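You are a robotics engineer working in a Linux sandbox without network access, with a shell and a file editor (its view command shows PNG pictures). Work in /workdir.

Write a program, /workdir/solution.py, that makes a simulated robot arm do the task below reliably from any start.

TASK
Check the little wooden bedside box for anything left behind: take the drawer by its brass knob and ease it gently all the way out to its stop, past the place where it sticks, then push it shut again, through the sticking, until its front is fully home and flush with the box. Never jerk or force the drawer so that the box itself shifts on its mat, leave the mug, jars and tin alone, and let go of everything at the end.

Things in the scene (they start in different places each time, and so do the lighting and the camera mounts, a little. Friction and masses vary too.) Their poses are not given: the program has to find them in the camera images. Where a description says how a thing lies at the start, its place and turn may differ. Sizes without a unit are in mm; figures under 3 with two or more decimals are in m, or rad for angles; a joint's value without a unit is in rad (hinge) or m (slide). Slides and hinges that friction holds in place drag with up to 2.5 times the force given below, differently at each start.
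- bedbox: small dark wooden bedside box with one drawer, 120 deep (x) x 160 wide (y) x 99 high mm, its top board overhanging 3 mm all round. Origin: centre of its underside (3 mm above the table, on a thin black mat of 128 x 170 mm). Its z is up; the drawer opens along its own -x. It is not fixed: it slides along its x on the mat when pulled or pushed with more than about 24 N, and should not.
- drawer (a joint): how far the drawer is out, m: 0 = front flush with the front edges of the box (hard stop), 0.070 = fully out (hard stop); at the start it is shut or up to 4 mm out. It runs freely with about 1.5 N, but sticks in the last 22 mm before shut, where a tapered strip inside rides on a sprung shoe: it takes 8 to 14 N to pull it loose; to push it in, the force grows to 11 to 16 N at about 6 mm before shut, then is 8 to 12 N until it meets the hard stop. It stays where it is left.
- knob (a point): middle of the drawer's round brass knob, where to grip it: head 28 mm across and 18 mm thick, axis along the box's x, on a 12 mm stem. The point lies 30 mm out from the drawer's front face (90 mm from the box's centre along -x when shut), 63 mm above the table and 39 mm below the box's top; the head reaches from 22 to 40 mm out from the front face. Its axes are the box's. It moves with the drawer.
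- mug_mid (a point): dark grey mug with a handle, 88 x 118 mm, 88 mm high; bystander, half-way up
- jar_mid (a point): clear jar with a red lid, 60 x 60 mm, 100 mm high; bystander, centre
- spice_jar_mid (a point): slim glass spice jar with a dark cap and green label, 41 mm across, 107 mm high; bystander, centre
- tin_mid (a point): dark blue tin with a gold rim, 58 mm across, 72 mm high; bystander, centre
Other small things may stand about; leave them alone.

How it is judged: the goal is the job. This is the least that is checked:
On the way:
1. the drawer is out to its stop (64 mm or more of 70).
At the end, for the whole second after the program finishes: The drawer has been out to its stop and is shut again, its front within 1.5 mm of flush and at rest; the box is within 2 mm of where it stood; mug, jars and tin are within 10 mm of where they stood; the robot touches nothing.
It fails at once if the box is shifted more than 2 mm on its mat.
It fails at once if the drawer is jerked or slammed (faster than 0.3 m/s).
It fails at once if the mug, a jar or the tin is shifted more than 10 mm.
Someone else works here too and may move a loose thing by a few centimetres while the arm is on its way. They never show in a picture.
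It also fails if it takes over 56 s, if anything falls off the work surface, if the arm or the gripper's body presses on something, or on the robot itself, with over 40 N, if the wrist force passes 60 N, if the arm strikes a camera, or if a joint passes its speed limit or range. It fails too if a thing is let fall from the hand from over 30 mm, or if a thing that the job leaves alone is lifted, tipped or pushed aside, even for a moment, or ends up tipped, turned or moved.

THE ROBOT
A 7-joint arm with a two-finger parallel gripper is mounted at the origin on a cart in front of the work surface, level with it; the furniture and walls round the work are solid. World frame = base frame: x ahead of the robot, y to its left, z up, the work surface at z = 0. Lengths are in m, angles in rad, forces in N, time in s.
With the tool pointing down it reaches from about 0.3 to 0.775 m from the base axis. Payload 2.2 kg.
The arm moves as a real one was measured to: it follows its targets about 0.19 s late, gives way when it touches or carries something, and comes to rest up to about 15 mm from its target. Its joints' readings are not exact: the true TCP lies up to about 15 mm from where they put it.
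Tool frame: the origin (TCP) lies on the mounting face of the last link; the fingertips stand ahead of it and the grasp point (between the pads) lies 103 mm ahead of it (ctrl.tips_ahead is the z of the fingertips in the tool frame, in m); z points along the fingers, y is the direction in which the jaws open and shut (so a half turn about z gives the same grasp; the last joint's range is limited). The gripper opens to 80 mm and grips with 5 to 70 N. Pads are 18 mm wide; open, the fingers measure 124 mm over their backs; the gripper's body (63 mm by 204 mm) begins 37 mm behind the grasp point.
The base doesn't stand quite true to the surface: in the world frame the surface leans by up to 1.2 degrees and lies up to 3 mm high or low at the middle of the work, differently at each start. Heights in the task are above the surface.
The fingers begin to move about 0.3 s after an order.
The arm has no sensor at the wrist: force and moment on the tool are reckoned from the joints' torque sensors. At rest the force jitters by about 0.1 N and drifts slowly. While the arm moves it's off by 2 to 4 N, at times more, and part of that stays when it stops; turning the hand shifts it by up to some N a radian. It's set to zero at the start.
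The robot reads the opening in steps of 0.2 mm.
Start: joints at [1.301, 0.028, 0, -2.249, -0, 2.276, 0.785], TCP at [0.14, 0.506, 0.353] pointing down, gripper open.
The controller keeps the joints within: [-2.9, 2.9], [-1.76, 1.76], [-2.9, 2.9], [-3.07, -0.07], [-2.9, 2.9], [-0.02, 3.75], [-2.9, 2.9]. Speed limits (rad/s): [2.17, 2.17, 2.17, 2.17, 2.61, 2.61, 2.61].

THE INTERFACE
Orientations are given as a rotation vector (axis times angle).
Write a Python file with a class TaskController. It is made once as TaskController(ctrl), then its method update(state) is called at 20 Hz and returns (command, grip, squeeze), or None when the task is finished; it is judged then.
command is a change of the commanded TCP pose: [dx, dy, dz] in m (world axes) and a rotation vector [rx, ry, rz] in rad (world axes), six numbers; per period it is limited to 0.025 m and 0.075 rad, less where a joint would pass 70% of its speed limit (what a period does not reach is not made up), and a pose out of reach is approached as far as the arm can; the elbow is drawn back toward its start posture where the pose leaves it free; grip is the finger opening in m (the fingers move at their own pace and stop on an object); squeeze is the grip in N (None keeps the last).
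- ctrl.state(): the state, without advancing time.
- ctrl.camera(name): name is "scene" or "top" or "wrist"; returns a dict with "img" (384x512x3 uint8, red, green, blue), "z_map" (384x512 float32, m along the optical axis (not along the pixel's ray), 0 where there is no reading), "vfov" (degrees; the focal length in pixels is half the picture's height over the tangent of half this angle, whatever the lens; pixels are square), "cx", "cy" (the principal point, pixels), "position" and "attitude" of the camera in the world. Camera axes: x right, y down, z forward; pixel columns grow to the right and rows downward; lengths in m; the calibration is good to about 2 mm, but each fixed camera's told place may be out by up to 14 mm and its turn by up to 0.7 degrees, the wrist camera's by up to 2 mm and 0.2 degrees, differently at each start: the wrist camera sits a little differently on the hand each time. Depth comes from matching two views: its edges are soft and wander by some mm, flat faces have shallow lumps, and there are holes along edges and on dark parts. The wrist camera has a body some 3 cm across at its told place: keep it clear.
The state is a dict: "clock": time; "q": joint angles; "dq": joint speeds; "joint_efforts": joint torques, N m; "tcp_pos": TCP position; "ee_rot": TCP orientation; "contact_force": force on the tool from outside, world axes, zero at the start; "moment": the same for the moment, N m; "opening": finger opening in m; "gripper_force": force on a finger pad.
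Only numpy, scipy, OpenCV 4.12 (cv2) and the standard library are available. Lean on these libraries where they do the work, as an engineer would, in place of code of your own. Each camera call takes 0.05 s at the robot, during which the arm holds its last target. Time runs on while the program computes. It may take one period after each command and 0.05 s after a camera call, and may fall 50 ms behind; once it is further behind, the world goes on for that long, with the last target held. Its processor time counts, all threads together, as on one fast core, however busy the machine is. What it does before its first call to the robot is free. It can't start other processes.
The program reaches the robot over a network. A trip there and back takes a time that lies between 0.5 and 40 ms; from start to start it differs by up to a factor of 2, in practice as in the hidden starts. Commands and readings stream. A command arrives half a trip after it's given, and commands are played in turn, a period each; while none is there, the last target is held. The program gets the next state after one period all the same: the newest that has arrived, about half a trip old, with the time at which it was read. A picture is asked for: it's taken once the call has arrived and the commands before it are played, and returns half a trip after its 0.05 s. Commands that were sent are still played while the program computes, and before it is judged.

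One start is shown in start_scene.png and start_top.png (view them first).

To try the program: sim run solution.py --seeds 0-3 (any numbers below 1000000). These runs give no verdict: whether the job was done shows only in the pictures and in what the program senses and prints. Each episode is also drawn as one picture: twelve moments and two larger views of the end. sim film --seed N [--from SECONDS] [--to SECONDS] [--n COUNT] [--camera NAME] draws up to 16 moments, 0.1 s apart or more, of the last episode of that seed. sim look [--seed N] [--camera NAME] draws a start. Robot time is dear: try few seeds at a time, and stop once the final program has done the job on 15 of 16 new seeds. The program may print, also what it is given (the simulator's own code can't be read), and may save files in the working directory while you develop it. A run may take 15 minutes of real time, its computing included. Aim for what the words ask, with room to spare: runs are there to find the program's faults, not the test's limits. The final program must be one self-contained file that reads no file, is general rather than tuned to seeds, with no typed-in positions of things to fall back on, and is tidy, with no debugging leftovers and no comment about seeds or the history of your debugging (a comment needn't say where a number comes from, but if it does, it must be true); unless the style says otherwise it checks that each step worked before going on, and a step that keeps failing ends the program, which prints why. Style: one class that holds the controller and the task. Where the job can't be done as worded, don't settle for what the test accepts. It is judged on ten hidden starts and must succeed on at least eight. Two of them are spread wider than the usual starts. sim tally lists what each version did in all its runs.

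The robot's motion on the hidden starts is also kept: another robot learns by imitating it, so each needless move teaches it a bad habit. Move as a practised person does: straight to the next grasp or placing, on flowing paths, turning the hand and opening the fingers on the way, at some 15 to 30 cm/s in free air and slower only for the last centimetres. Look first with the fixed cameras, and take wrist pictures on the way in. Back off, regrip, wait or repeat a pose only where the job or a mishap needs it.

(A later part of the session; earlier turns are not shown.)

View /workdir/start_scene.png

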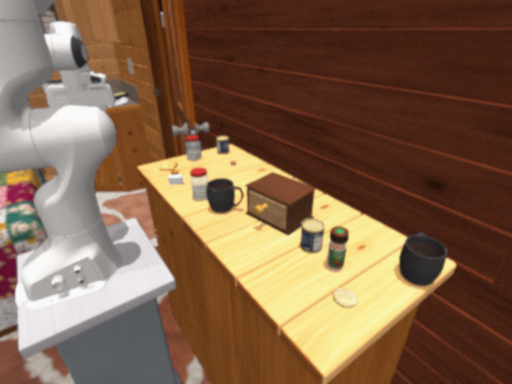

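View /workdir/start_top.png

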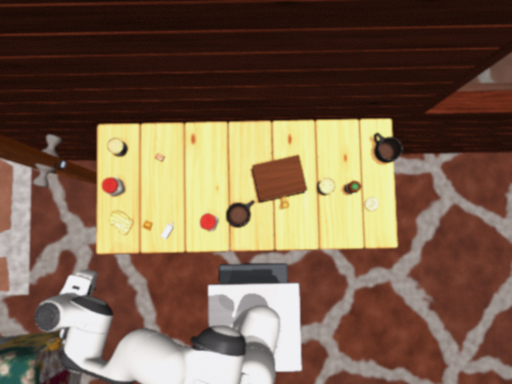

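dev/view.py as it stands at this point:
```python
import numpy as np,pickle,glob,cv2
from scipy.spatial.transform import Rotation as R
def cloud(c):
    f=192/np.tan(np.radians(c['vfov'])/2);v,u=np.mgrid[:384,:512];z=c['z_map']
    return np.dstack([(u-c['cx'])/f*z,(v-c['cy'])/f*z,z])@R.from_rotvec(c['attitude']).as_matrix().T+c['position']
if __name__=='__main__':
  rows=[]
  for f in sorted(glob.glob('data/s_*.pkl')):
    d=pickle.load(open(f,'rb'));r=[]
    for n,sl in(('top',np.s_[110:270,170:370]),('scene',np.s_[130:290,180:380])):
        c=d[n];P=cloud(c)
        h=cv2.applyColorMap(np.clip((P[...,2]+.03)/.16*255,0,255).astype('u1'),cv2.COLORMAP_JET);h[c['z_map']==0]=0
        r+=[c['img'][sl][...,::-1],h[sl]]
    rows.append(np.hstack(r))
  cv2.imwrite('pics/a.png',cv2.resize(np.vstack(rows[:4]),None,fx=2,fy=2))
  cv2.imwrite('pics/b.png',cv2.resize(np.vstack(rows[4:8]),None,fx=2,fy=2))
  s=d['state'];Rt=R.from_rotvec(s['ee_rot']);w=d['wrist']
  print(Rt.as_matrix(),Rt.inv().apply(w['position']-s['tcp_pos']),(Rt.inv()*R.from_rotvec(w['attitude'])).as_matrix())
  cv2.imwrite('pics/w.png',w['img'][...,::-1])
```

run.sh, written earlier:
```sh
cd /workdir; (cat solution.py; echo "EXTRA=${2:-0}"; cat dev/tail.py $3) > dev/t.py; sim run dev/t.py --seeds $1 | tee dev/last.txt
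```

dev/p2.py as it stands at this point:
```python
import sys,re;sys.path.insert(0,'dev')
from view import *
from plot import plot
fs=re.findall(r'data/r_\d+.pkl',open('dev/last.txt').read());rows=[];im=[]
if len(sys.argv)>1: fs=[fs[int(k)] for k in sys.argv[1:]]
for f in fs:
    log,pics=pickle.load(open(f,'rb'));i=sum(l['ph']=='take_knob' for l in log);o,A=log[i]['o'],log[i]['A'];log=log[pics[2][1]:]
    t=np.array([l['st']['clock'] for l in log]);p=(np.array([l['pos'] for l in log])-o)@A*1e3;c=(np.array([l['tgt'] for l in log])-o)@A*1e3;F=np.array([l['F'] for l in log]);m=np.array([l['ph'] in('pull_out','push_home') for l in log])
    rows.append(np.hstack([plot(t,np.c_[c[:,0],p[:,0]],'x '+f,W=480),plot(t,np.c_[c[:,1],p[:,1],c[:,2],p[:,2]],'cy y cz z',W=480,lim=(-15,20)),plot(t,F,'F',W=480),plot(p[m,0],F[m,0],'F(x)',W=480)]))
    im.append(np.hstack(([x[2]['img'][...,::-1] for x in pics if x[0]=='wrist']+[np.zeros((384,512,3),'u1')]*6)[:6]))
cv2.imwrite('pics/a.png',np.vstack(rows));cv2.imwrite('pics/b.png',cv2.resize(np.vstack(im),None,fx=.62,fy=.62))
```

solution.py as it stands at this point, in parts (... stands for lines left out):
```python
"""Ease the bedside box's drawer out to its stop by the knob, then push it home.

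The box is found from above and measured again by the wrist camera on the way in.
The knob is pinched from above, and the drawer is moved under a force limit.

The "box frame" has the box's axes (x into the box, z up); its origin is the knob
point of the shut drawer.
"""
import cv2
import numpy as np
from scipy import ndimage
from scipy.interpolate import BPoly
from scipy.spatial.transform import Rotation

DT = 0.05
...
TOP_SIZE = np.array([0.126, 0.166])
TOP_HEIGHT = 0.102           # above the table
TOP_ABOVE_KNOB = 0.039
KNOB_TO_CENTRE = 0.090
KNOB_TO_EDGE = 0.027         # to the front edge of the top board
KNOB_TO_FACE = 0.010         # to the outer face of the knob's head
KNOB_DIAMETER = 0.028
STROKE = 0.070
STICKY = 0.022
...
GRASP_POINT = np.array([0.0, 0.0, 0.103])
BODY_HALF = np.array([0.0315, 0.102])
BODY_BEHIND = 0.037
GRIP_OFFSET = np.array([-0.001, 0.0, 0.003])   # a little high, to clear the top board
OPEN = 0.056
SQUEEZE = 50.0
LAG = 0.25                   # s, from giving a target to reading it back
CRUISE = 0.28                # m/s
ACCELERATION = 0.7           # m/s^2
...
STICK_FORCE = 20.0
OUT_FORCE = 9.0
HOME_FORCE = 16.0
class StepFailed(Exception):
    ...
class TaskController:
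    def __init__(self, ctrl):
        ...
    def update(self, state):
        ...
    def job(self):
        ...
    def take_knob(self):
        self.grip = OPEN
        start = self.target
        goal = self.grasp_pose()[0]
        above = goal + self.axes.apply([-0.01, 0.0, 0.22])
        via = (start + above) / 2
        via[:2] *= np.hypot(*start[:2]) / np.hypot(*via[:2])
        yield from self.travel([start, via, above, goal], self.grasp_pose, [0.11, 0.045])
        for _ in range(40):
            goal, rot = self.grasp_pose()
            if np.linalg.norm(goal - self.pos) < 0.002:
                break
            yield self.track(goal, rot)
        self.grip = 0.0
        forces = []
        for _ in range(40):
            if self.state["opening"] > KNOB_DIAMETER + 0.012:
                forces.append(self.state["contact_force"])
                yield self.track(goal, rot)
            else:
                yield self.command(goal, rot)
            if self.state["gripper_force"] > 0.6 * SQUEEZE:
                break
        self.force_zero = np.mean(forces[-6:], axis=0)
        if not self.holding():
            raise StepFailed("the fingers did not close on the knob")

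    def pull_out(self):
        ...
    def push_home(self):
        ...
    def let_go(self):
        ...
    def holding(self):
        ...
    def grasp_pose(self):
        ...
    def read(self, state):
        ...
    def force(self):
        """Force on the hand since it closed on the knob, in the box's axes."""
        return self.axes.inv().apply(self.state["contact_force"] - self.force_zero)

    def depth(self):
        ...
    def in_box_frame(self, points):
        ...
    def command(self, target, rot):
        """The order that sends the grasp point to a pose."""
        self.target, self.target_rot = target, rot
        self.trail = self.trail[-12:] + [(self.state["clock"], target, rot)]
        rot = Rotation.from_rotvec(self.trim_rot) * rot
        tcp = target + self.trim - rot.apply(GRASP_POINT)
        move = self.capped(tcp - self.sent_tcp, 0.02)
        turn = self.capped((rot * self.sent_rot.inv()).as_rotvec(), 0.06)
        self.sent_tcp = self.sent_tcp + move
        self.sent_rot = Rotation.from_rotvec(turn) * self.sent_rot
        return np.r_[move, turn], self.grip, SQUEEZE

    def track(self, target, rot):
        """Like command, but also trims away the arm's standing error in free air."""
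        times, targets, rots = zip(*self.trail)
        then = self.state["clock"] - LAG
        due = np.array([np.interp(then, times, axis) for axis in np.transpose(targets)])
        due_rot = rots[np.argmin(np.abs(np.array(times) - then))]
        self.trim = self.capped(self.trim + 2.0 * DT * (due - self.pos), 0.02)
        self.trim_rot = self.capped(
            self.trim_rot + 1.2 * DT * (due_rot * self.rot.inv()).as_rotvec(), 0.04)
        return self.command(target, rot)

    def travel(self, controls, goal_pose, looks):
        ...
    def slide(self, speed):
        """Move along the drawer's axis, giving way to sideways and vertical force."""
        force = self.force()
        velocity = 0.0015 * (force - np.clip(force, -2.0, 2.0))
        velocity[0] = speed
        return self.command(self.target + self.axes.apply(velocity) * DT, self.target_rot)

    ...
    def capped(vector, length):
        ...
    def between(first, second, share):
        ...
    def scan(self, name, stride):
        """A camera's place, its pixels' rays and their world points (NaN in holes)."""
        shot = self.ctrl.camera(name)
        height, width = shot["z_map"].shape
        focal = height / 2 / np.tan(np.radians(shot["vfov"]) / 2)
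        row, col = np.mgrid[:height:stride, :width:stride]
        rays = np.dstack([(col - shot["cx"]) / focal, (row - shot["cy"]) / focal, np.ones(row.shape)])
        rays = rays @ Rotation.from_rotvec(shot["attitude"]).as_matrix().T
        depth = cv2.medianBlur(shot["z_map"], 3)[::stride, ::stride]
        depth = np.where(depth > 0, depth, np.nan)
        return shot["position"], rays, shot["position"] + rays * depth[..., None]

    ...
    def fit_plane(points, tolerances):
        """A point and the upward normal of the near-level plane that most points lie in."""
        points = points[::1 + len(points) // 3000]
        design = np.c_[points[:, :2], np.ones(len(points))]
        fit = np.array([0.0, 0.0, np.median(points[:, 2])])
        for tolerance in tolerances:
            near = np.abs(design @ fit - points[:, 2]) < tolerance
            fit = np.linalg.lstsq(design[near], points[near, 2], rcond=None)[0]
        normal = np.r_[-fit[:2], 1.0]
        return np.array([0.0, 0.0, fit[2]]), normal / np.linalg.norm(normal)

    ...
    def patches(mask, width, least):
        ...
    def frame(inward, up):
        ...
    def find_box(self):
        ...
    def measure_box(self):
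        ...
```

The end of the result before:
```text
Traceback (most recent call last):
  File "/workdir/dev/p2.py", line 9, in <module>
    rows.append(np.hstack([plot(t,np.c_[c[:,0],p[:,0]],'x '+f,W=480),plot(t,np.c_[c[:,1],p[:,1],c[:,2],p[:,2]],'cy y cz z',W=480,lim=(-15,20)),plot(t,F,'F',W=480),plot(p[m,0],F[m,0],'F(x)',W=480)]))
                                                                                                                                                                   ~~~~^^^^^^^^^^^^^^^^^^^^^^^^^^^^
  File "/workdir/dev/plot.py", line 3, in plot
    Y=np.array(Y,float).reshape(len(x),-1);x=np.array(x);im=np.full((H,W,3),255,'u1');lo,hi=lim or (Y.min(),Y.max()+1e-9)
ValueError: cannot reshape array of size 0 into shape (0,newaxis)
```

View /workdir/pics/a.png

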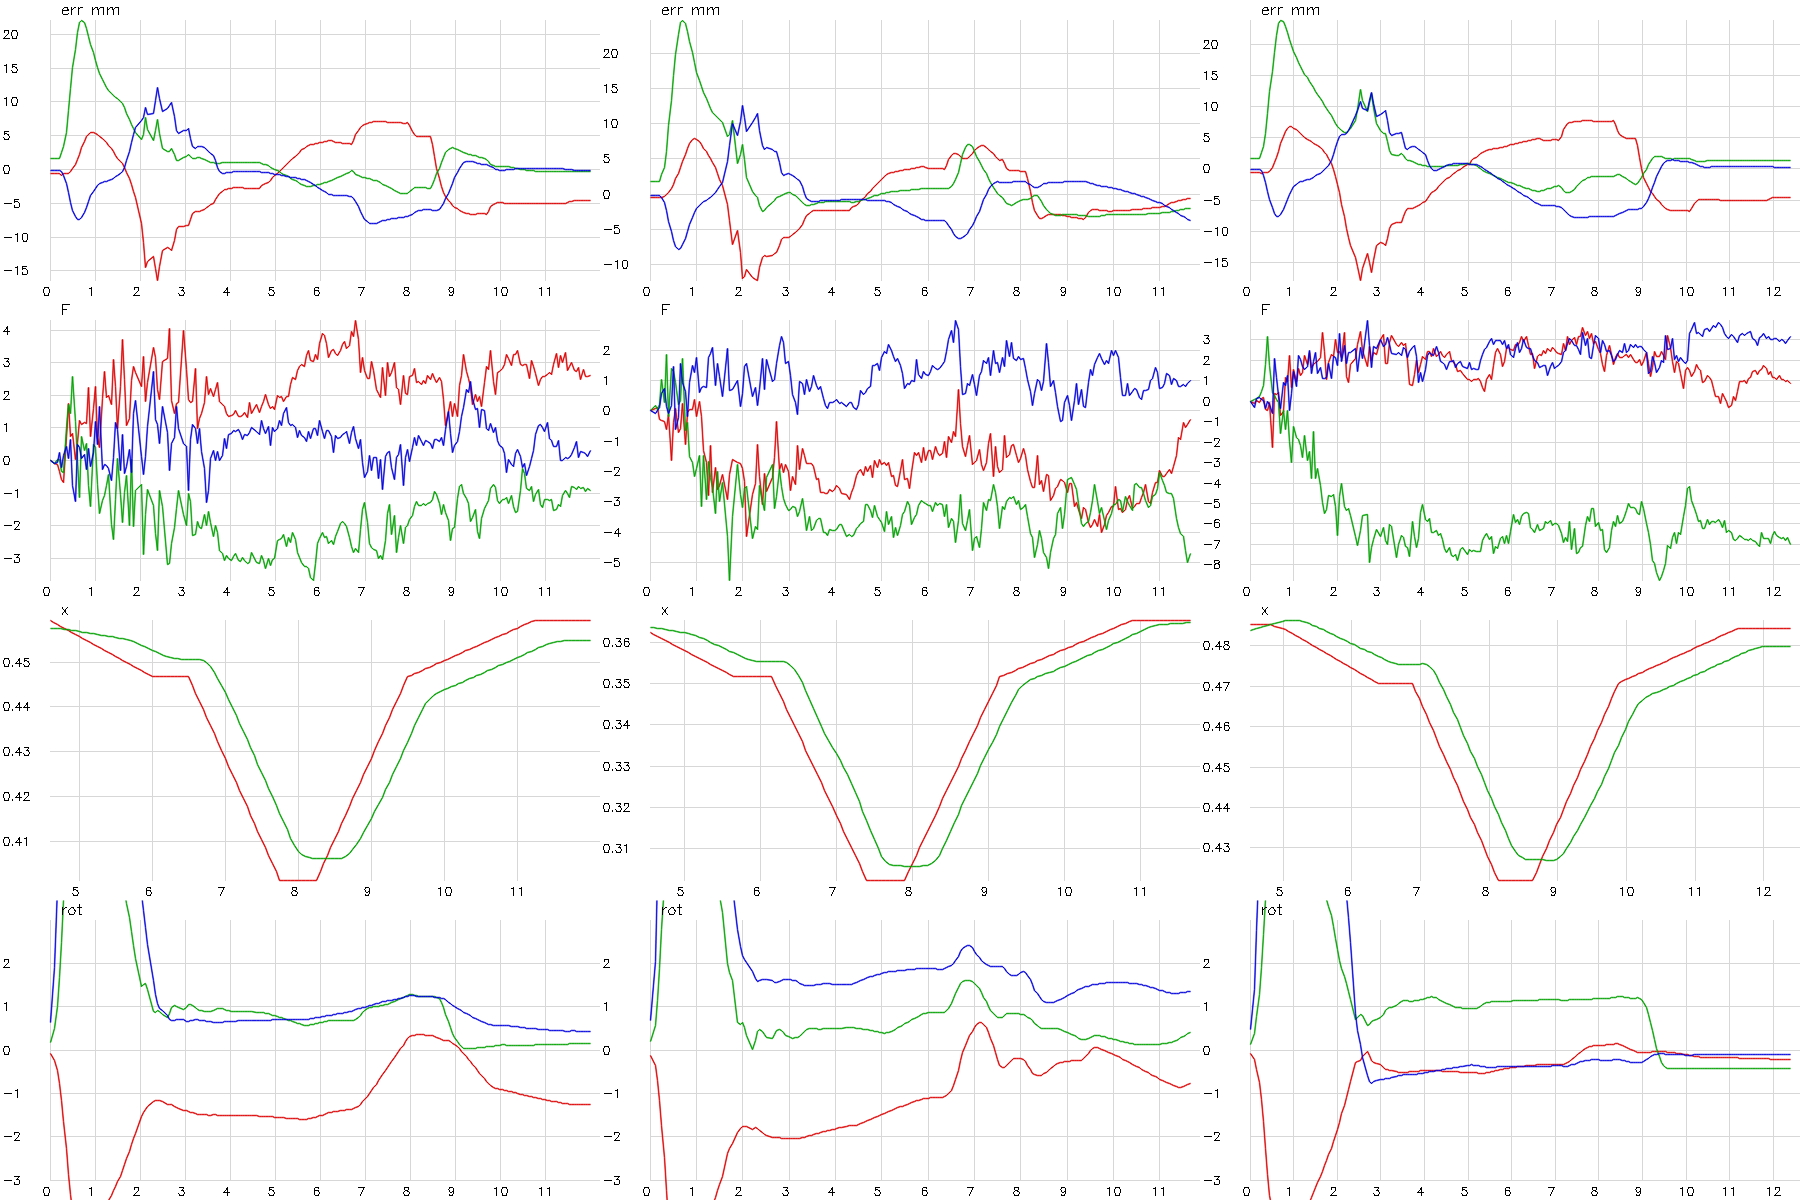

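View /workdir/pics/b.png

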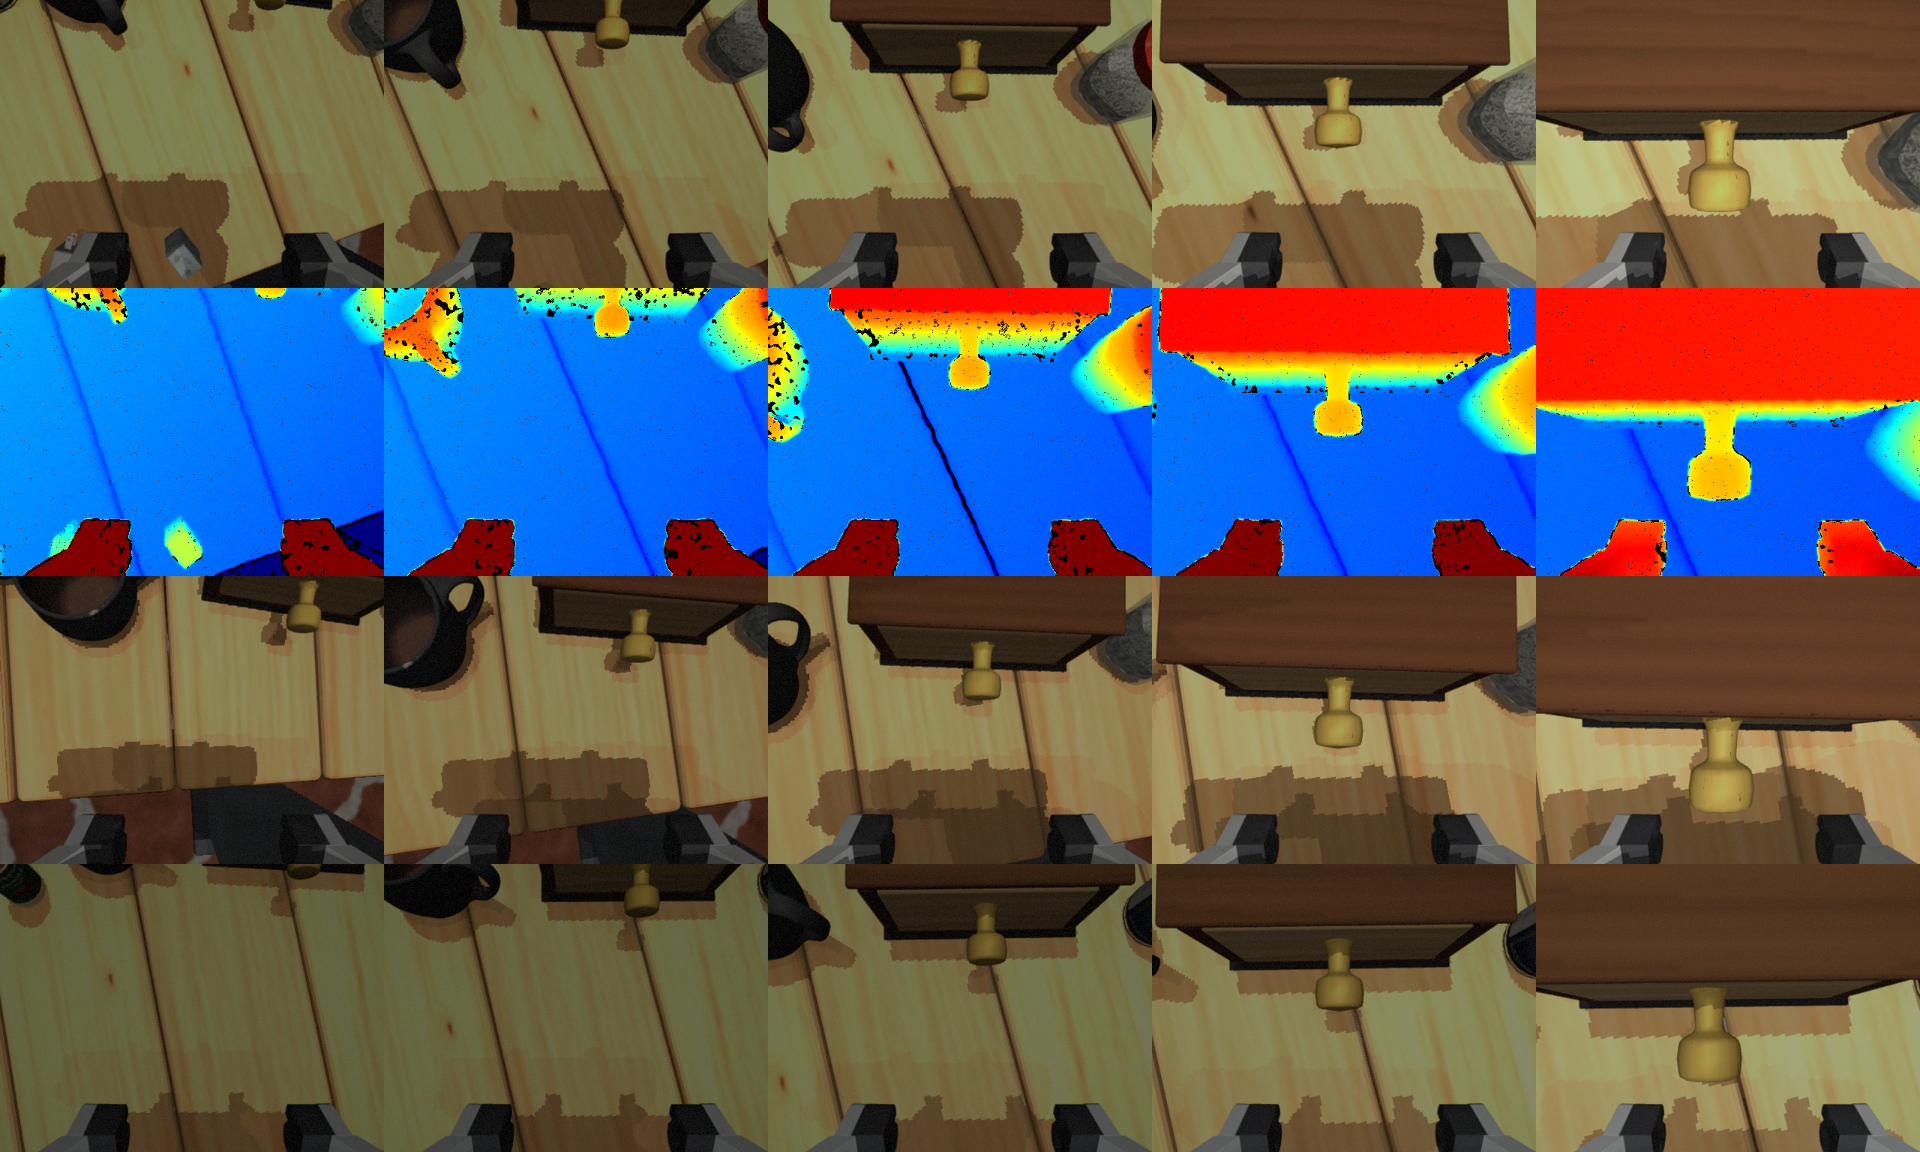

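```bash
cd /workdir; sed -i "s/^    rows.append/    if not m.any(): m=~m\n    rows.append/" dev/p2.py; rm pics/a.png pics/b.png; python3 dev/p2.py; sed -i 's/^cd \/workdir;/cd \/workdir; rm -f pics\/a.png pics\/b.png;/' dev/run.sh
```

View /workdir/pics/a.png

View /workdir/pics/b.png

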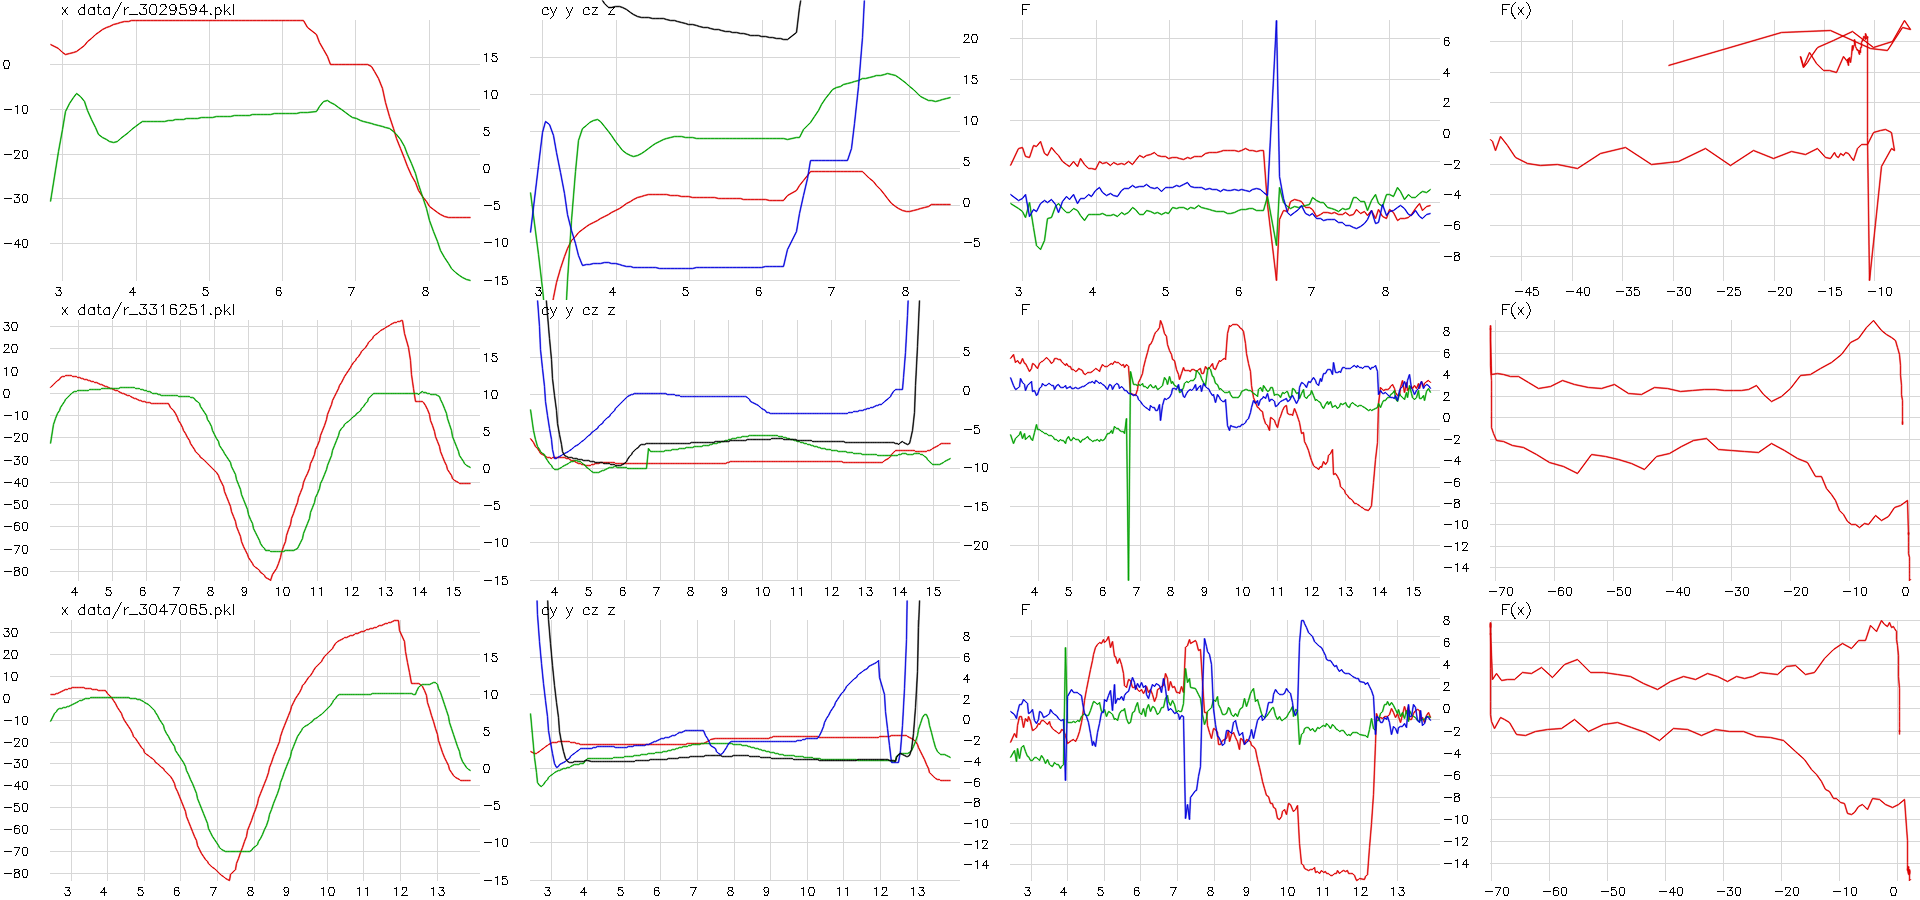

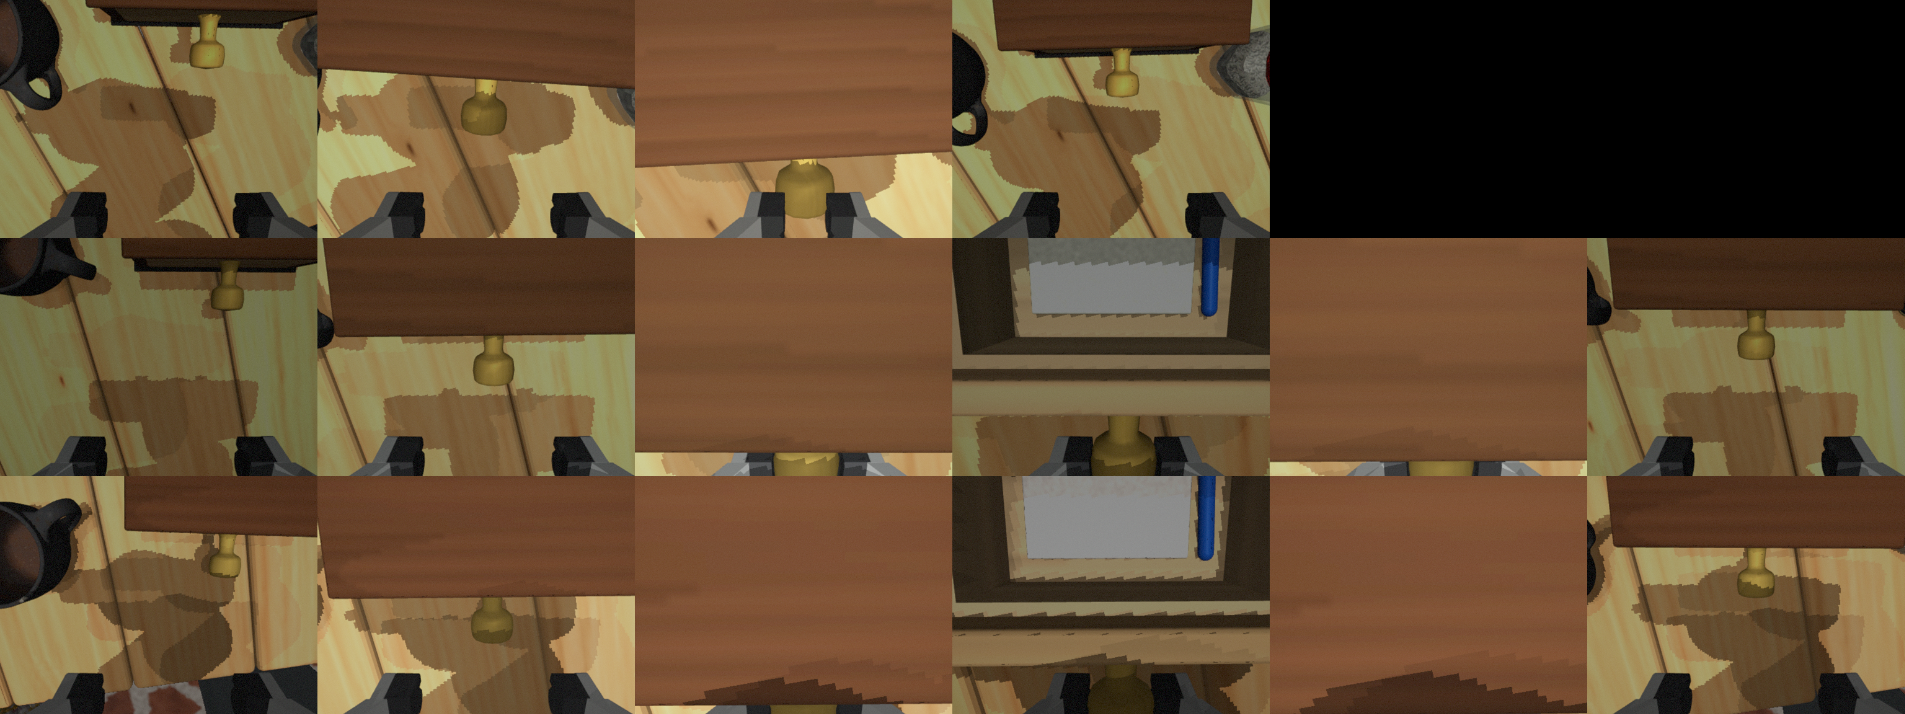

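```bash
cd /workdir; cat > solution.py <<'E'
"""Ease the bedside box's drawer out to its stop by the knob, then push it home.

The box is found from above and measured again by the wrist camera on the way in.
The knob is pinched from above and the drawer is moved under a force limit; each
stop is known by the hand stalling under load. A last picture checks the result.

The "box frame" has the box's axes (x into the box, z up); its origin is the knob
point of the shut drawer.
"""
import itertools

import cv2
import numpy as np
from scipy import ndimage
from scipy.interpolate import BPoly
from scipy.spatial.transform import Rotation

DT = 0.05
ATTEMPTS = 3
LAST_START = 30.0            # s, no attempt begins later
STROKE_STEPS = 200           # periods allowed for one pull or push

# The box, m
TOP_SIZE = np.array([0.126, 0.166])
TOP_HEIGHT = 0.102           # above the table
KNOB_HEIGHT = 0.063
TOP_ABOVE_KNOB = TOP_HEIGHT - KNOB_HEIGHT
KNOB_TO_CENTRE = 0.090
KNOB_TO_EDGE = 0.027         # to the front edge of the top board
HEAD_MIDDLE = -0.001         # x of the middle of the knob's head
HEAD_DIAMETER = 0.028
STROKE = 0.070
STICKY = 0.022

# The hand and arm
GRASP_POINT = np.array([0.0, 0.0, 0.103])
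BODY_CORNER = np.array([0.0315, 0.102, -0.037])   # from the grasp point, tool axes
GRIP_HEIGHT = 0.003          # above the knob's axis, so that the body clears the top board
LEAN = 8                     # degrees, fingers toward the box
OPEN = 0.056
TOUCH, SQUEEZE = 10.0, 50.0  # N, while closing and while holding
LAG = 0.3                    # s, from giving a target to reading it back
CRUISE = 0.28                # m/s
ACCELERATION = 0.7           # m/s^2

# Force along the drawer; the box slides at about 24 N
MOST_FORCE = 20.5            # N, through the sticking
STOP_FORCE = 6.0             # N, shows that the drawer is against its outer stop
EASE = 0.0025                # m/s of speed for each N left below the limit


class TaskController:
    def __init__(self, ctrl):
        self.ctrl = ctrl
        self.read(ctrl.state())
        self.sent_tcp, self.sent_rot = self.state["tcp_pos"], self.rot
        self.target, self.target_rot = self.pos, self.rot
        self.trim, self.trim_rot = np.zeros(3), np.zeros(3)
        self.trail = []                      # (time, target, target_rot) of past commands
        self.grip, self.squeeze = OPEN, TOUCH
        self.force_zero = np.zeros(3)
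        self.origin = self.axes = None       # the box frame
        self.ajar = 0.0                      # how far out the drawer was last seen
        self.home = 0.0                      # the hand's x in the box frame when it is shut
        self.tilt = None                     # the hand's orientation in the box frame
        self.been_out = False
        self.steps = self.job()

    def update(self, state):
        self.read(state)
        return next(self.steps, None)

    # ------------------------------------------------------------------ the job
    # Each step yields one order a period, and raises RuntimeError if it fails.

    def job(self):
        if not any(self.find_box() for _ in range(ATTEMPTS)):
            print("Stopped: the top camera does not show the box.")
            return
        for _ in range(ATTEMPTS):
            fault = None
            try:
                yield from self.take_knob()
                if not self.been_out:
                    yield from self.pull_out()
                yield from self.push_home()
            except RuntimeError as error:
                fault = str(error)
            yield from self.let_go()
            fault = fault or self.flush_fault()
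            if not fault:
                print("Done: the drawer has been out to its stop and is shut again.")
                return
            print(f"Attempt failed: {fault}.")
            if self.state["clock"] > LAST_START:
                break
        print(f"Stopped: {fault}.")

    def take_knob(self):
        """Swing over the knob, come down on it while looking, and pinch its head."""
        start, goal = self.target, self.grasp_pose()[0]
        above = goal + [0.0, 0.0, min(0.24, 0.7 * np.linalg.norm(goal - start))]
        via = (start + above) / 2
        via[:2] *= (np.hypot(*start[:2]) + np.hypot(*goal[:2])) / 2 / np.hypot(*via[:2])
        looks, misses = [0.10, 0.045], 0
        for point, rot, left in self.curve([start, via, above, goal], self.grasp_pose):
            yield self.track(point, rot) if left < 0.06 else self.command(point, rot)
            if looks and left < looks[0]:
                if self.measure_box():
                    looks.pop(0)
                elif (misses := misses + 1) > 5:
                    raise RuntimeError("the wrist camera does not show the knob")

        goal, rot = self.grasp_pose()
        for slack in np.linspace(0.003, 0.004, 40):
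            if np.abs(self.axes.inv().apply(goal - self.pos)).max() < slack:
                break
            yield self.track(goal, rot)
        else:
            raise RuntimeError("the hand did not reach the knob")

        self.grip = 0.0
        free = [self.state["contact_force"]]
        for _ in range(40):
            if self.state["opening"] > HEAD_DIAMETER + 0.012:
                free.append(self.state["contact_force"])
                yield self.track(goal, rot)
                continue
            if self.state["gripper_force"] > 0.6 * SQUEEZE and self.holding():
                self.force_zero = np.mean(free[-8:], axis=0)
                self.home = self.in_box_frame(self.pos)[0] + self.ajar
                return
            if self.state["gripper_force"] > 0.3 * TOUCH:
                self.squeeze = min(SQUEEZE, self.squeeze + 15.0)
            yield self.command(goal, rot)
        raise RuntimeError("the fingers did not close on the knob")

    def pull_out(self):
        """Ease through the sticking, run out, and meet the stop slowly."""
        self.squeeze = SQUEEZE
        record = []
        for _ in range(STROKE_STEPS):
            out, pull = self.drawer_out(), self.force()[0]
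            record.append((out, pull))
            if out > STROKE - 0.004 and self.stalled(record, STOP_FORCE):
                self.home += STROKE - out
                self.been_out = True
                return
            if out > STROKE + 0.006:
                raise RuntimeError("the hand went past the drawer's stroke without meeting the stop")
            limit = np.interp(out, [STROKE - 0.025, STROKE - 0.010], [MOST_FORCE, STOP_FORCE + 7.0])
            pace = np.interp(out, [0.004, 0.008, STICKY, STICKY + 0.006, STROKE - 0.028, STROKE - 0.010],
                             [0.035, 0.02, 0.025, 0.045, 0.045, 0.015])
            yield self.slide(-min(pace, EASE * (limit - pull)))
        raise RuntimeError("the drawer does not come out to its stop with a safe force")

    def push_home(self):
        """Push until the drawer stands still under more force than its sticking took."""
        self.squeeze = SQUEEZE
        record, sticking = [], 11.0
        for _ in range(STROKE_STEPS):
            out, push = self.drawer_out(), -self.force()[0]
            record.append((out, push))
            if out > 0.003:
                sticking = max(sticking, np.mean(record[-3:], axis=0)[1])
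            firm = min(sticking + 1.5, MOST_FORCE - 2.0)
            if out < 0.002 and self.stalled(record, firm):
                return
            if out < -0.006:
                raise RuntimeError("the hand went past flush without meeting the stop")
            limit = np.interp(out, [0.001, 0.003], [min(firm + 4.0, MOST_FORCE), MOST_FORCE])
            pace = np.interp(out, [0.008, STICKY + 0.005], [0.014, 0.05])
            yield self.slide(min(pace, EASE * (limit - push)))
        raise RuntimeError("the drawer does not go home with a safe force")

    def let_go(self):
        """Take the load off the arm, open the fingers and lift to where the knob is in view."""
        start, rest = self.target + self.trim, self.pos + self.axes.apply([-0.002, 0.0, 0.002])
        self.trim = np.zeros(3)
        for step in range(1, 30):
            if step > 3:
                self.grip = OPEN
            yield self.command(start + min(1.0, step / 5) * (rest - start), self.target_rot)
            if step >= 5 and self.state["opening"] > HEAD_DIAMETER + 0.003:
                break
        self.squeeze = TOUCH
        end, rot = self.origin + self.axes.apply([-0.02, 0.0, 0.09]), self.target_rot
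        corner = np.r_[rest[:2], (rest[2] + end[2]) / 2]
        for point, _, _ in self.curve([rest, corner, end], lambda: (end, rot), arrival=0.08):
            yield self.command(point, rot)
        for _ in range(round(LAG / DT)):
            yield self.command(end, rot)

    def flush_fault(self):
        """What is wrong with the drawer as the wrist camera sees it, if anything."""
        fault = "the wrist camera does not show the shut drawer"
        for _ in range(ATTEMPTS):
            if self.measure_box():
                if self.ajar < 0.0015:
                    return None
                fault = f"the drawer still stands {1000 * self.ajar:.1f} mm out"
        return fault

    def grasp_pose(self):
        offset = [HEAD_MIDDLE - self.ajar, 0.0, GRIP_HEIGHT]
        return self.origin + self.axes.apply(offset), self.axes * self.tilt

    def choose_tilt(self, neighbours):
        """Lean the hand, and roll it about the knob, to keep its body off tall neighbours."""
        edge = np.linspace([KNOB_TO_EDGE, -TOP_SIZE[1] / 2, TOP_ABOVE_KNOB],
                           [KNOB_TO_EDGE, TOP_SIZE[1] / 2, TOP_ABOVE_KNOB], 5)
        swept = np.vstack([neighbours + [out, 0.0, 0.0] for out in np.linspace(0.0, STROKE, 4)])

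        def clearance(points, tilt):
            local = (points - [HEAD_MIDDLE, 0.0, GRIP_HEIGHT]) @ tilt.as_matrix()
            beyond = np.c_[np.abs(local[:, :2]), local[:, 2]] - BODY_CORNER
            distance = np.linalg.norm(beyond.clip(min=0), axis=1) + beyond.max(axis=1).clip(max=0)
            return distance.min(initial=0.012)

        choices = []
        for lean, roll in itertools.product(range(LEAN, 21, 3), range(-8, 9, 2)):
            tilt = Rotation.from_euler("XYX", [roll, -lean, 180], degrees=True)
            if clearance(edge, tilt) > 0.005:
                choices.append((clearance(swept, tilt) - 0.0003 * (lean + abs(roll)), tilt))
        self.tilt = max(choices, key=lambda choice: choice[0])[1]

    # -------------------------------------------------------------------- touch

    def read(self, state):
        self.state = state
        self.rot = Rotation.from_rotvec(state["ee_rot"])
        self.pos = state["tcp_pos"] + self.rot.apply(GRASP_POINT)

    def in_box_frame(self, points):
        return (points - self.origin) @ self.axes.as_matrix()

    def force(self):
        """Force on the hand since it closed on the knob, in the box's axes."""
        return self.axes.inv().apply(self.state["contact_force"] - self.force_zero)

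    def holding(self):
        return abs(self.state["opening"] - HEAD_DIAMETER) < 0.004

    def drawer_out(self):
        """How far out the held drawer is."""
        if not self.holding():
            raise RuntimeError("the knob slipped from the fingers")
        return self.home - self.in_box_frame(self.pos)[0]

    @staticmethod
    def stalled(record, force):
        """Whether the last (place, force) readings show a standstill under this force."""
        places, forces = np.transpose(record[-5:])
        return len(places) == 5 and np.ptp(places) < 0.0004 and forces[-3:].min() > force

    # ------------------------------------------------------------------- motion

    def command(self, target, rot):
        """The order that sends the grasp point to a pose."""
        self.target, self.target_rot = target, rot
        self.trail = self.trail[-12:] + [(self.state["clock"], target, rot)]
        rot = Rotation.from_rotvec(self.trim_rot) * rot
        tcp = target + self.trim - rot.apply(GRASP_POINT)
        move = self.capped(tcp - self.sent_tcp, 0.02)
        turn = self.capped((rot * self.sent_rot.inv()).as_rotvec(), 0.06)
        self.sent_tcp = self.sent_tcp + move
        self.sent_rot = Rotation.from_rotvec(turn) * self.sent_rot
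        return np.r_[move, turn], self.grip, self.squeeze

    def track(self, target, rot):
        """Like command, but also trims away the arm's standing error in free air."""
        times, targets, rots = zip(*self.trail)
        then = self.state["clock"] - LAG
        due = np.array([np.interp(then, times, axis) for axis in np.transpose(targets)])
        due_rot = rots[np.argmin(np.abs(np.array(times) - then))]
        self.trim = self.capped(self.trim + 1.8 * DT * self.capped(due - self.pos, 0.005), 0.02)
        self.trim_rot = self.capped(self.trim_rot + 1.2 * DT * (due_rot * self.rot.inv()).as_rotvec(), 0.04)
        return self.command(target, rot)

    def slide(self, speed):
        """Move along the drawer's axis, giving way to sideways and vertical force."""
        force = self.force()
        velocity = 0.0015 * (force - np.clip(force, -3.0, 3.0))
        velocity[0] = speed
        return self.command(self.target + self.axes.apply(velocity) * DT, self.target_rot)

    def curve(self, controls, goal_pose, arrival=0.025):
        """(point, rotation, way left) each period on a Bezier curve whose end follows goal_pose()."""
        path = BPoly(np.array(controls)[:, None], [0, 1])(np.linspace(0, 1, 200))
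        arc = np.r_[0, np.cumsum(np.linalg.norm(np.diff(path, axis=0), axis=1))]
        start_rot, end_rot = self.target_rot, goal_pose()[1]
        shift, speed, left = np.zeros(3), 0.0, arc[-1]
        while left > 0:
            speed = min(CRUISE, speed + ACCELERATION * DT, arrival + 2.0 * left)
            share = min(1.0, 3.0 * speed * DT / left)
            left = max(left - speed * DT, 0.0)
            goal, goal_rot = goal_pose()
            shift += share * (goal - path[-1] - shift)
            end_rot = self.between(end_rot, goal_rot, share)
            point = shift + [np.interp(arc[-1] - left, arc, axis) for axis in path.T]
            turned = np.sin(np.pi / 2 * min(1.0, (1 - left / arc[-1]) / 0.85))
            yield point, self.between(start_rot, end_rot, turned), left

    @staticmethod
    def capped(vector, length):
        return vector * min(1.0, length / max(np.linalg.norm(vector), 1e-12))

    @staticmethod
    def between(first, second, share):
        return Rotation.from_rotvec(share * (second * first.inv()).as_rotvec()) * first

    # -------------------------------------------------------------------- sight

    def find_box(self):
        """Find the top board from above by its height and size; its front faces the robot."""
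        points = self.scan("top", 1)[2]
        ahead = (points[..., 0] > 0.28) & (np.hypot(points[..., 0], points[..., 1]) < 0.9)
        table, up = self.fit_plane(points[ahead & (np.abs(points[..., 2]) < 0.04)], [0.02, 0.01, 0.006])
        height = (points - table) @ up
        for patch in self.patches(ahead & (np.abs(height - TOP_HEIGHT) < 0.018), 19, 800):
            centre, size, angle = cv2.minAreaRect(points[patch][:, :2].astype(np.float32))
            if np.abs(np.sort(size) - TOP_SIZE).max() > 0.02:
                continue
            yaw = np.radians(angle + (90 if size[0] > size[1] else 0))
            inward = np.array([np.cos(yaw), np.sin(yaw), 0.0])
            self.axes = self.frame(inward * np.sign(inward[:2] @ centre), up)
            top = np.r_[centre, np.median(points[patch][:, 2])]
            self.origin = top - self.axes.apply([KNOB_TO_CENTRE, 0.0, TOP_ABOVE_KNOB])

            tall = self.in_box_frame(points[ahead & (height > 0.07) & (height < 0.15)])
            x, side = tall[:, 0], np.abs(tall[:, 1])
            on_box = (side < 0.03) | ((side < TOP_SIZE[1] / 2 + 0.01) & (x > KNOB_TO_EDGE - 0.015))
            self.choose_tilt(tall[~on_box & (side < 0.14) & (np.abs(x + STROKE / 2) < 0.1)])
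            # The height is known better from the box's description than from this far camera.
            self.origin[2] = KNOB_HEIGHT
            return True
        return False

    def measure_box(self):
        """Renew the box frame from the wrist: table plane, top board's front edge, knob."""
        eye, rays, points = self.scan("wrist", 2)
        x, y, z = np.moveaxis(self.in_box_frame(points), 2, 0)
        low = np.abs(z + KNOB_HEIGHT) < 0.03
        if low.sum() < 2000:
            return False
        table, up = self.fit_plane(points[low], [0.008, 0.004, 0.002])
        height = (points - table) @ up
        near = (np.abs(x - KNOB_TO_CENTRE) < 0.11) & (np.abs(y) < 0.13)
        boards = self.patches(near & (np.abs(height - TOP_HEIGHT) < 0.006), 5, 1000)
        if not boards:
            return False

        # The front edge is the board's lowest pixel in each column, away from the corners.
        top = table + up * np.median(height[boards[0]])
        cols = np.flatnonzero(boards[0].any(axis=0))
        cols = cols[len(cols) // 8:-len(cols) // 8]
        edge_rays = rays[len(rays) - 1 - np.argmax(boards[0][::-1, cols], axis=0), cols]
        edge = eye + edge_rays * ((top - eye) @ up / (edge_rays @ up))[:, None]
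        along, edge_mm = cv2.fitLine(np.float32(edge * 1000), cv2.DIST_HUBER, 0.5, 0.01, 0.001).reshape(2, 3)
        inward = np.cross(along, up)
        axes = self.frame(inward * np.sign(inward @ self.axes.apply([1, 0, 0])), up)
        if (axes * self.axes.inv()).magnitude() > np.radians(15):
            return False
        origin = edge_mm / 1000 - axes.apply([KNOB_TO_EDGE, 0.0, TOP_ABOVE_KNOB])

        # The crown of the knob's head stands above its stem.
        x, y, z = np.moveaxis((points - origin) @ axes.as_matrix(), 2, 0)
        before = (x < 0.012) & (x > -STROKE - 0.02) & (np.abs(y) < 0.05)
        for crown in self.patches(before & (z > 0.008) & (z < 0.02), 3, 60):
            front, back = np.percentile(x[crown], [3, 97])
            right, left = np.percentile(y[crown], [3, 97])
            if 0.008 < back - front < 0.022 and 0.012 < left - right < 0.032:
                self.axes, self.origin = axes, origin + axes.apply([0.0, (left + right) / 2, 0.0])
                self.ajar = HEAD_MIDDLE - (front + back) / 2
                return True
        return False

    def scan(self, name, stride):
        """A camera's place, its pixels' rays and their world points (NaN in holes)."""
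        shot = self.ctrl.camera(name)
        height, width = shot["z_map"].shape
        focal = height / 2 / np.tan(np.radians(shot["vfov"]) / 2)
        row, col = np.mgrid[:height:stride, :width:stride]
        rays = np.dstack([(col - shot["cx"]) / focal, (row - shot["cy"]) / focal, np.ones(row.shape)])
        rays = rays @ Rotation.from_rotvec(shot["attitude"]).as_matrix().T
        depth = cv2.medianBlur(shot["z_map"], 3)[::stride, ::stride]
        depth = np.where(depth > 0, depth, np.nan)
        return shot["position"], rays, shot["position"] + rays * depth[..., None]

    @staticmethod
    def fit_plane(points, tolerances):
        """A point and the upward normal of the near-level plane that most points lie in."""
        points = points[::1 + len(points) // 3000]
        design = np.c_[points[:, :2], np.ones(len(points))]
        fit = np.array([0.0, 0.0, np.median(points[:, 2])])
        for tolerance in tolerances:
            near = np.abs(design @ fit - points[:, 2]) < tolerance
            fit = np.linalg.lstsq(design[near], points[near, 2], rcond=None)[0]
        normal = np.r_[-fit[:2], 1.0]
        return np.array([0.0, 0.0, fit[2]]), normal / np.linalg.norm(normal)

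    @staticmethod
    def patches(mask, width, least):
        """A mask's connected patches, largest first, without parts under width pixels across."""
        disc = cv2.getStructuringElement(cv2.MORPH_ELLIPSE, (width, width))
        outlines = cv2.findContours(mask.astype(np.uint8), cv2.RETR_EXTERNAL, cv2.CHAIN_APPROX_SIMPLE)[0]
        solid = cv2.drawContours(np.zeros(mask.shape, np.uint8), outlines, -1, 1, cv2.FILLED)
        labels = ndimage.label(cv2.morphologyEx(solid, cv2.MORPH_OPEN, disc))[0] * mask
        sizes = np.bincount(labels.ravel())[1:]
        return [labels == k + 1 for k in np.argsort(-sizes) if sizes[k] >= least]

    @staticmethod
    def frame(inward, up):
        return Rotation.align_vectors([up, inward], [[0, 0, 1], [1, 0, 0]], [np.inf, 1])[0]
E
cat > dev/off.py <<'E'
import sys,time;sys.path[:0]=['dev','.']
from view import *
import solution as S
st=pickle.load(open(glob.glob('data/s_*')[0],'rb'))['state']
class C:
    def state(s): return st
    def camera(s,n): return s.p
for f in sorted(glob.glob('data/[sr]_*')):
    d=pickle.load(open(f,'rb'));pics=[('top',0,d['top'])] if type(d)==dict else d[1]
    c=C();t=S.TaskController(c);c.p=pics[0][2];t0=time.process_time();r=t.find_box()
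    print(f,r,t.origin.round(3),t.axes.as_euler('xyz',degrees=True).round(1),(t.tilt*R.from_euler('x',np.pi)).as_euler('XYZ',degrees=True).round(),round(time.process_time()-t0,3))
    for n,k,p in pics:
        if n=='wrist':
            c.p=p;t0=time.process_time();r=t.measure_box()
            print('    ',k,r,(t.origin*1e3).round(1),t.axes.as_euler('xyz',degrees=True).round(1),round(t.ajar*1e3,1),round(time.process_time()-t0,3))
E
OMP_NUM_THREADS=1 python3 dev/off.py
```

```text
data/r_3029594.pkl True [0.517 0.038 0.063] [  0.8   0.7 -26.5] [ -2. -11.  -0.] 0.058
     47 True [528.   34.9  69.9] [  0.7  -0.9 -24.1] -0.6 0.015
     54 True [526.9  34.4  68. ] [  0.5  -0.8 -24.1] -0.8 0.013
     124 False [526.9  34.4  68. ] [  0.5  -0.8 -24.1] -0.8 0.012
     166 True [527.9  34.4  69.8] [  0.7  -0.9 -24.1] -1.8 0.011
data/r_3047065.pkl True [0.428 0.123 0.063] [  1.1  -0.8 -10.3] [ 0. -8.  0.] 0.042
     38 True [431.2 124.5  72.7] [  0.8  -1.6 -10.2] -1.0 0.013
     46 True [428.6 125.2  71.3] [  0.9  -1.4 -10. ] -1.0 0.014
     77 False [428.6 125.2  71.3] [  0.9  -1.4 -10. ] -1.0 0.005
     143 False [428.6 125.2  71.3] [  0.9  -1.4 -10. ] -1.0 0.008
     234 False [428.6 125.2  71.3] [  0.9  -1.4 -10. ] -1.0 0.005
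     270 True [428.7 125.   71.9] [ 0.9 -1.4 -9.8] -1.7 0.013
data/r_3316251.pkl True [ 0.544 -0.077  0.063] [ -0.3   0.7 -12.7] [ 0. -8.  0.] 0.047
     54 True [556.4 -74.2  73.2] [ -0.8  -0.3 -12.9] -1.3 0.013
     61 True [555.4 -73.1  71.8] [ -0.8  -0.1 -12.7] -1.0 0.011
     131 True [555.8 -71.9  70.2] [ -0.6  -1.3 -12.8] -4.1 0.012
     190 False [555.8 -71.9  70.2] [ -0.6  -1.3 -12.8] -4.1 0.007
     266 False [555.8 -71.9  70.2] [ -0.6  -1.3 -12.8] -4.1 0.004
     302 True [555.4 -73.8  72. ] [ -0.8  -0.2 -12.9] -1.4 0.011
data/s_2943469.pkl True [ 0.48  -0.185  0.063] [-0.1 -0.8 -0.2] [ 0. -8.  0.] 0.04
data/s_3029594.pkl True [0.513 0.026 0.063] [  0.9   0.6 -17.9] [ -8. -14.   0.] 0.037
data/s_3047065.pkl True [0.426 0.118 0.063] [ 1.1 -0.9 -7.2] [ 0. -8.  0.] 0.037
data/s_3086325.pkl True [0.492 0.074 0.063] [ 1.  -0.2 -9.1] [ 0. -8.  0.] 0.036
data/s_3316251.pkl True [ 0.548 -0.079  0.063] [ -0.3   0.8 -12.5] [ 0. -8.  0.] 0.04
data/s_3322682.pkl True [ 0.573 -0.081  0.063] [ 0.7  0.3 -0.2] [ 0. -8.  0.] 0.041
data/s_3455732.pkl True [0.534 0.024 0.063] [-0.1  1.2 -1.2] [ 0. -8.  0.] 0.04
data/s_3501251.pkl True [0.526 0.096 0.063] [0.6 1.2 6.5] [ 0. -8.  0.] 0.043
```

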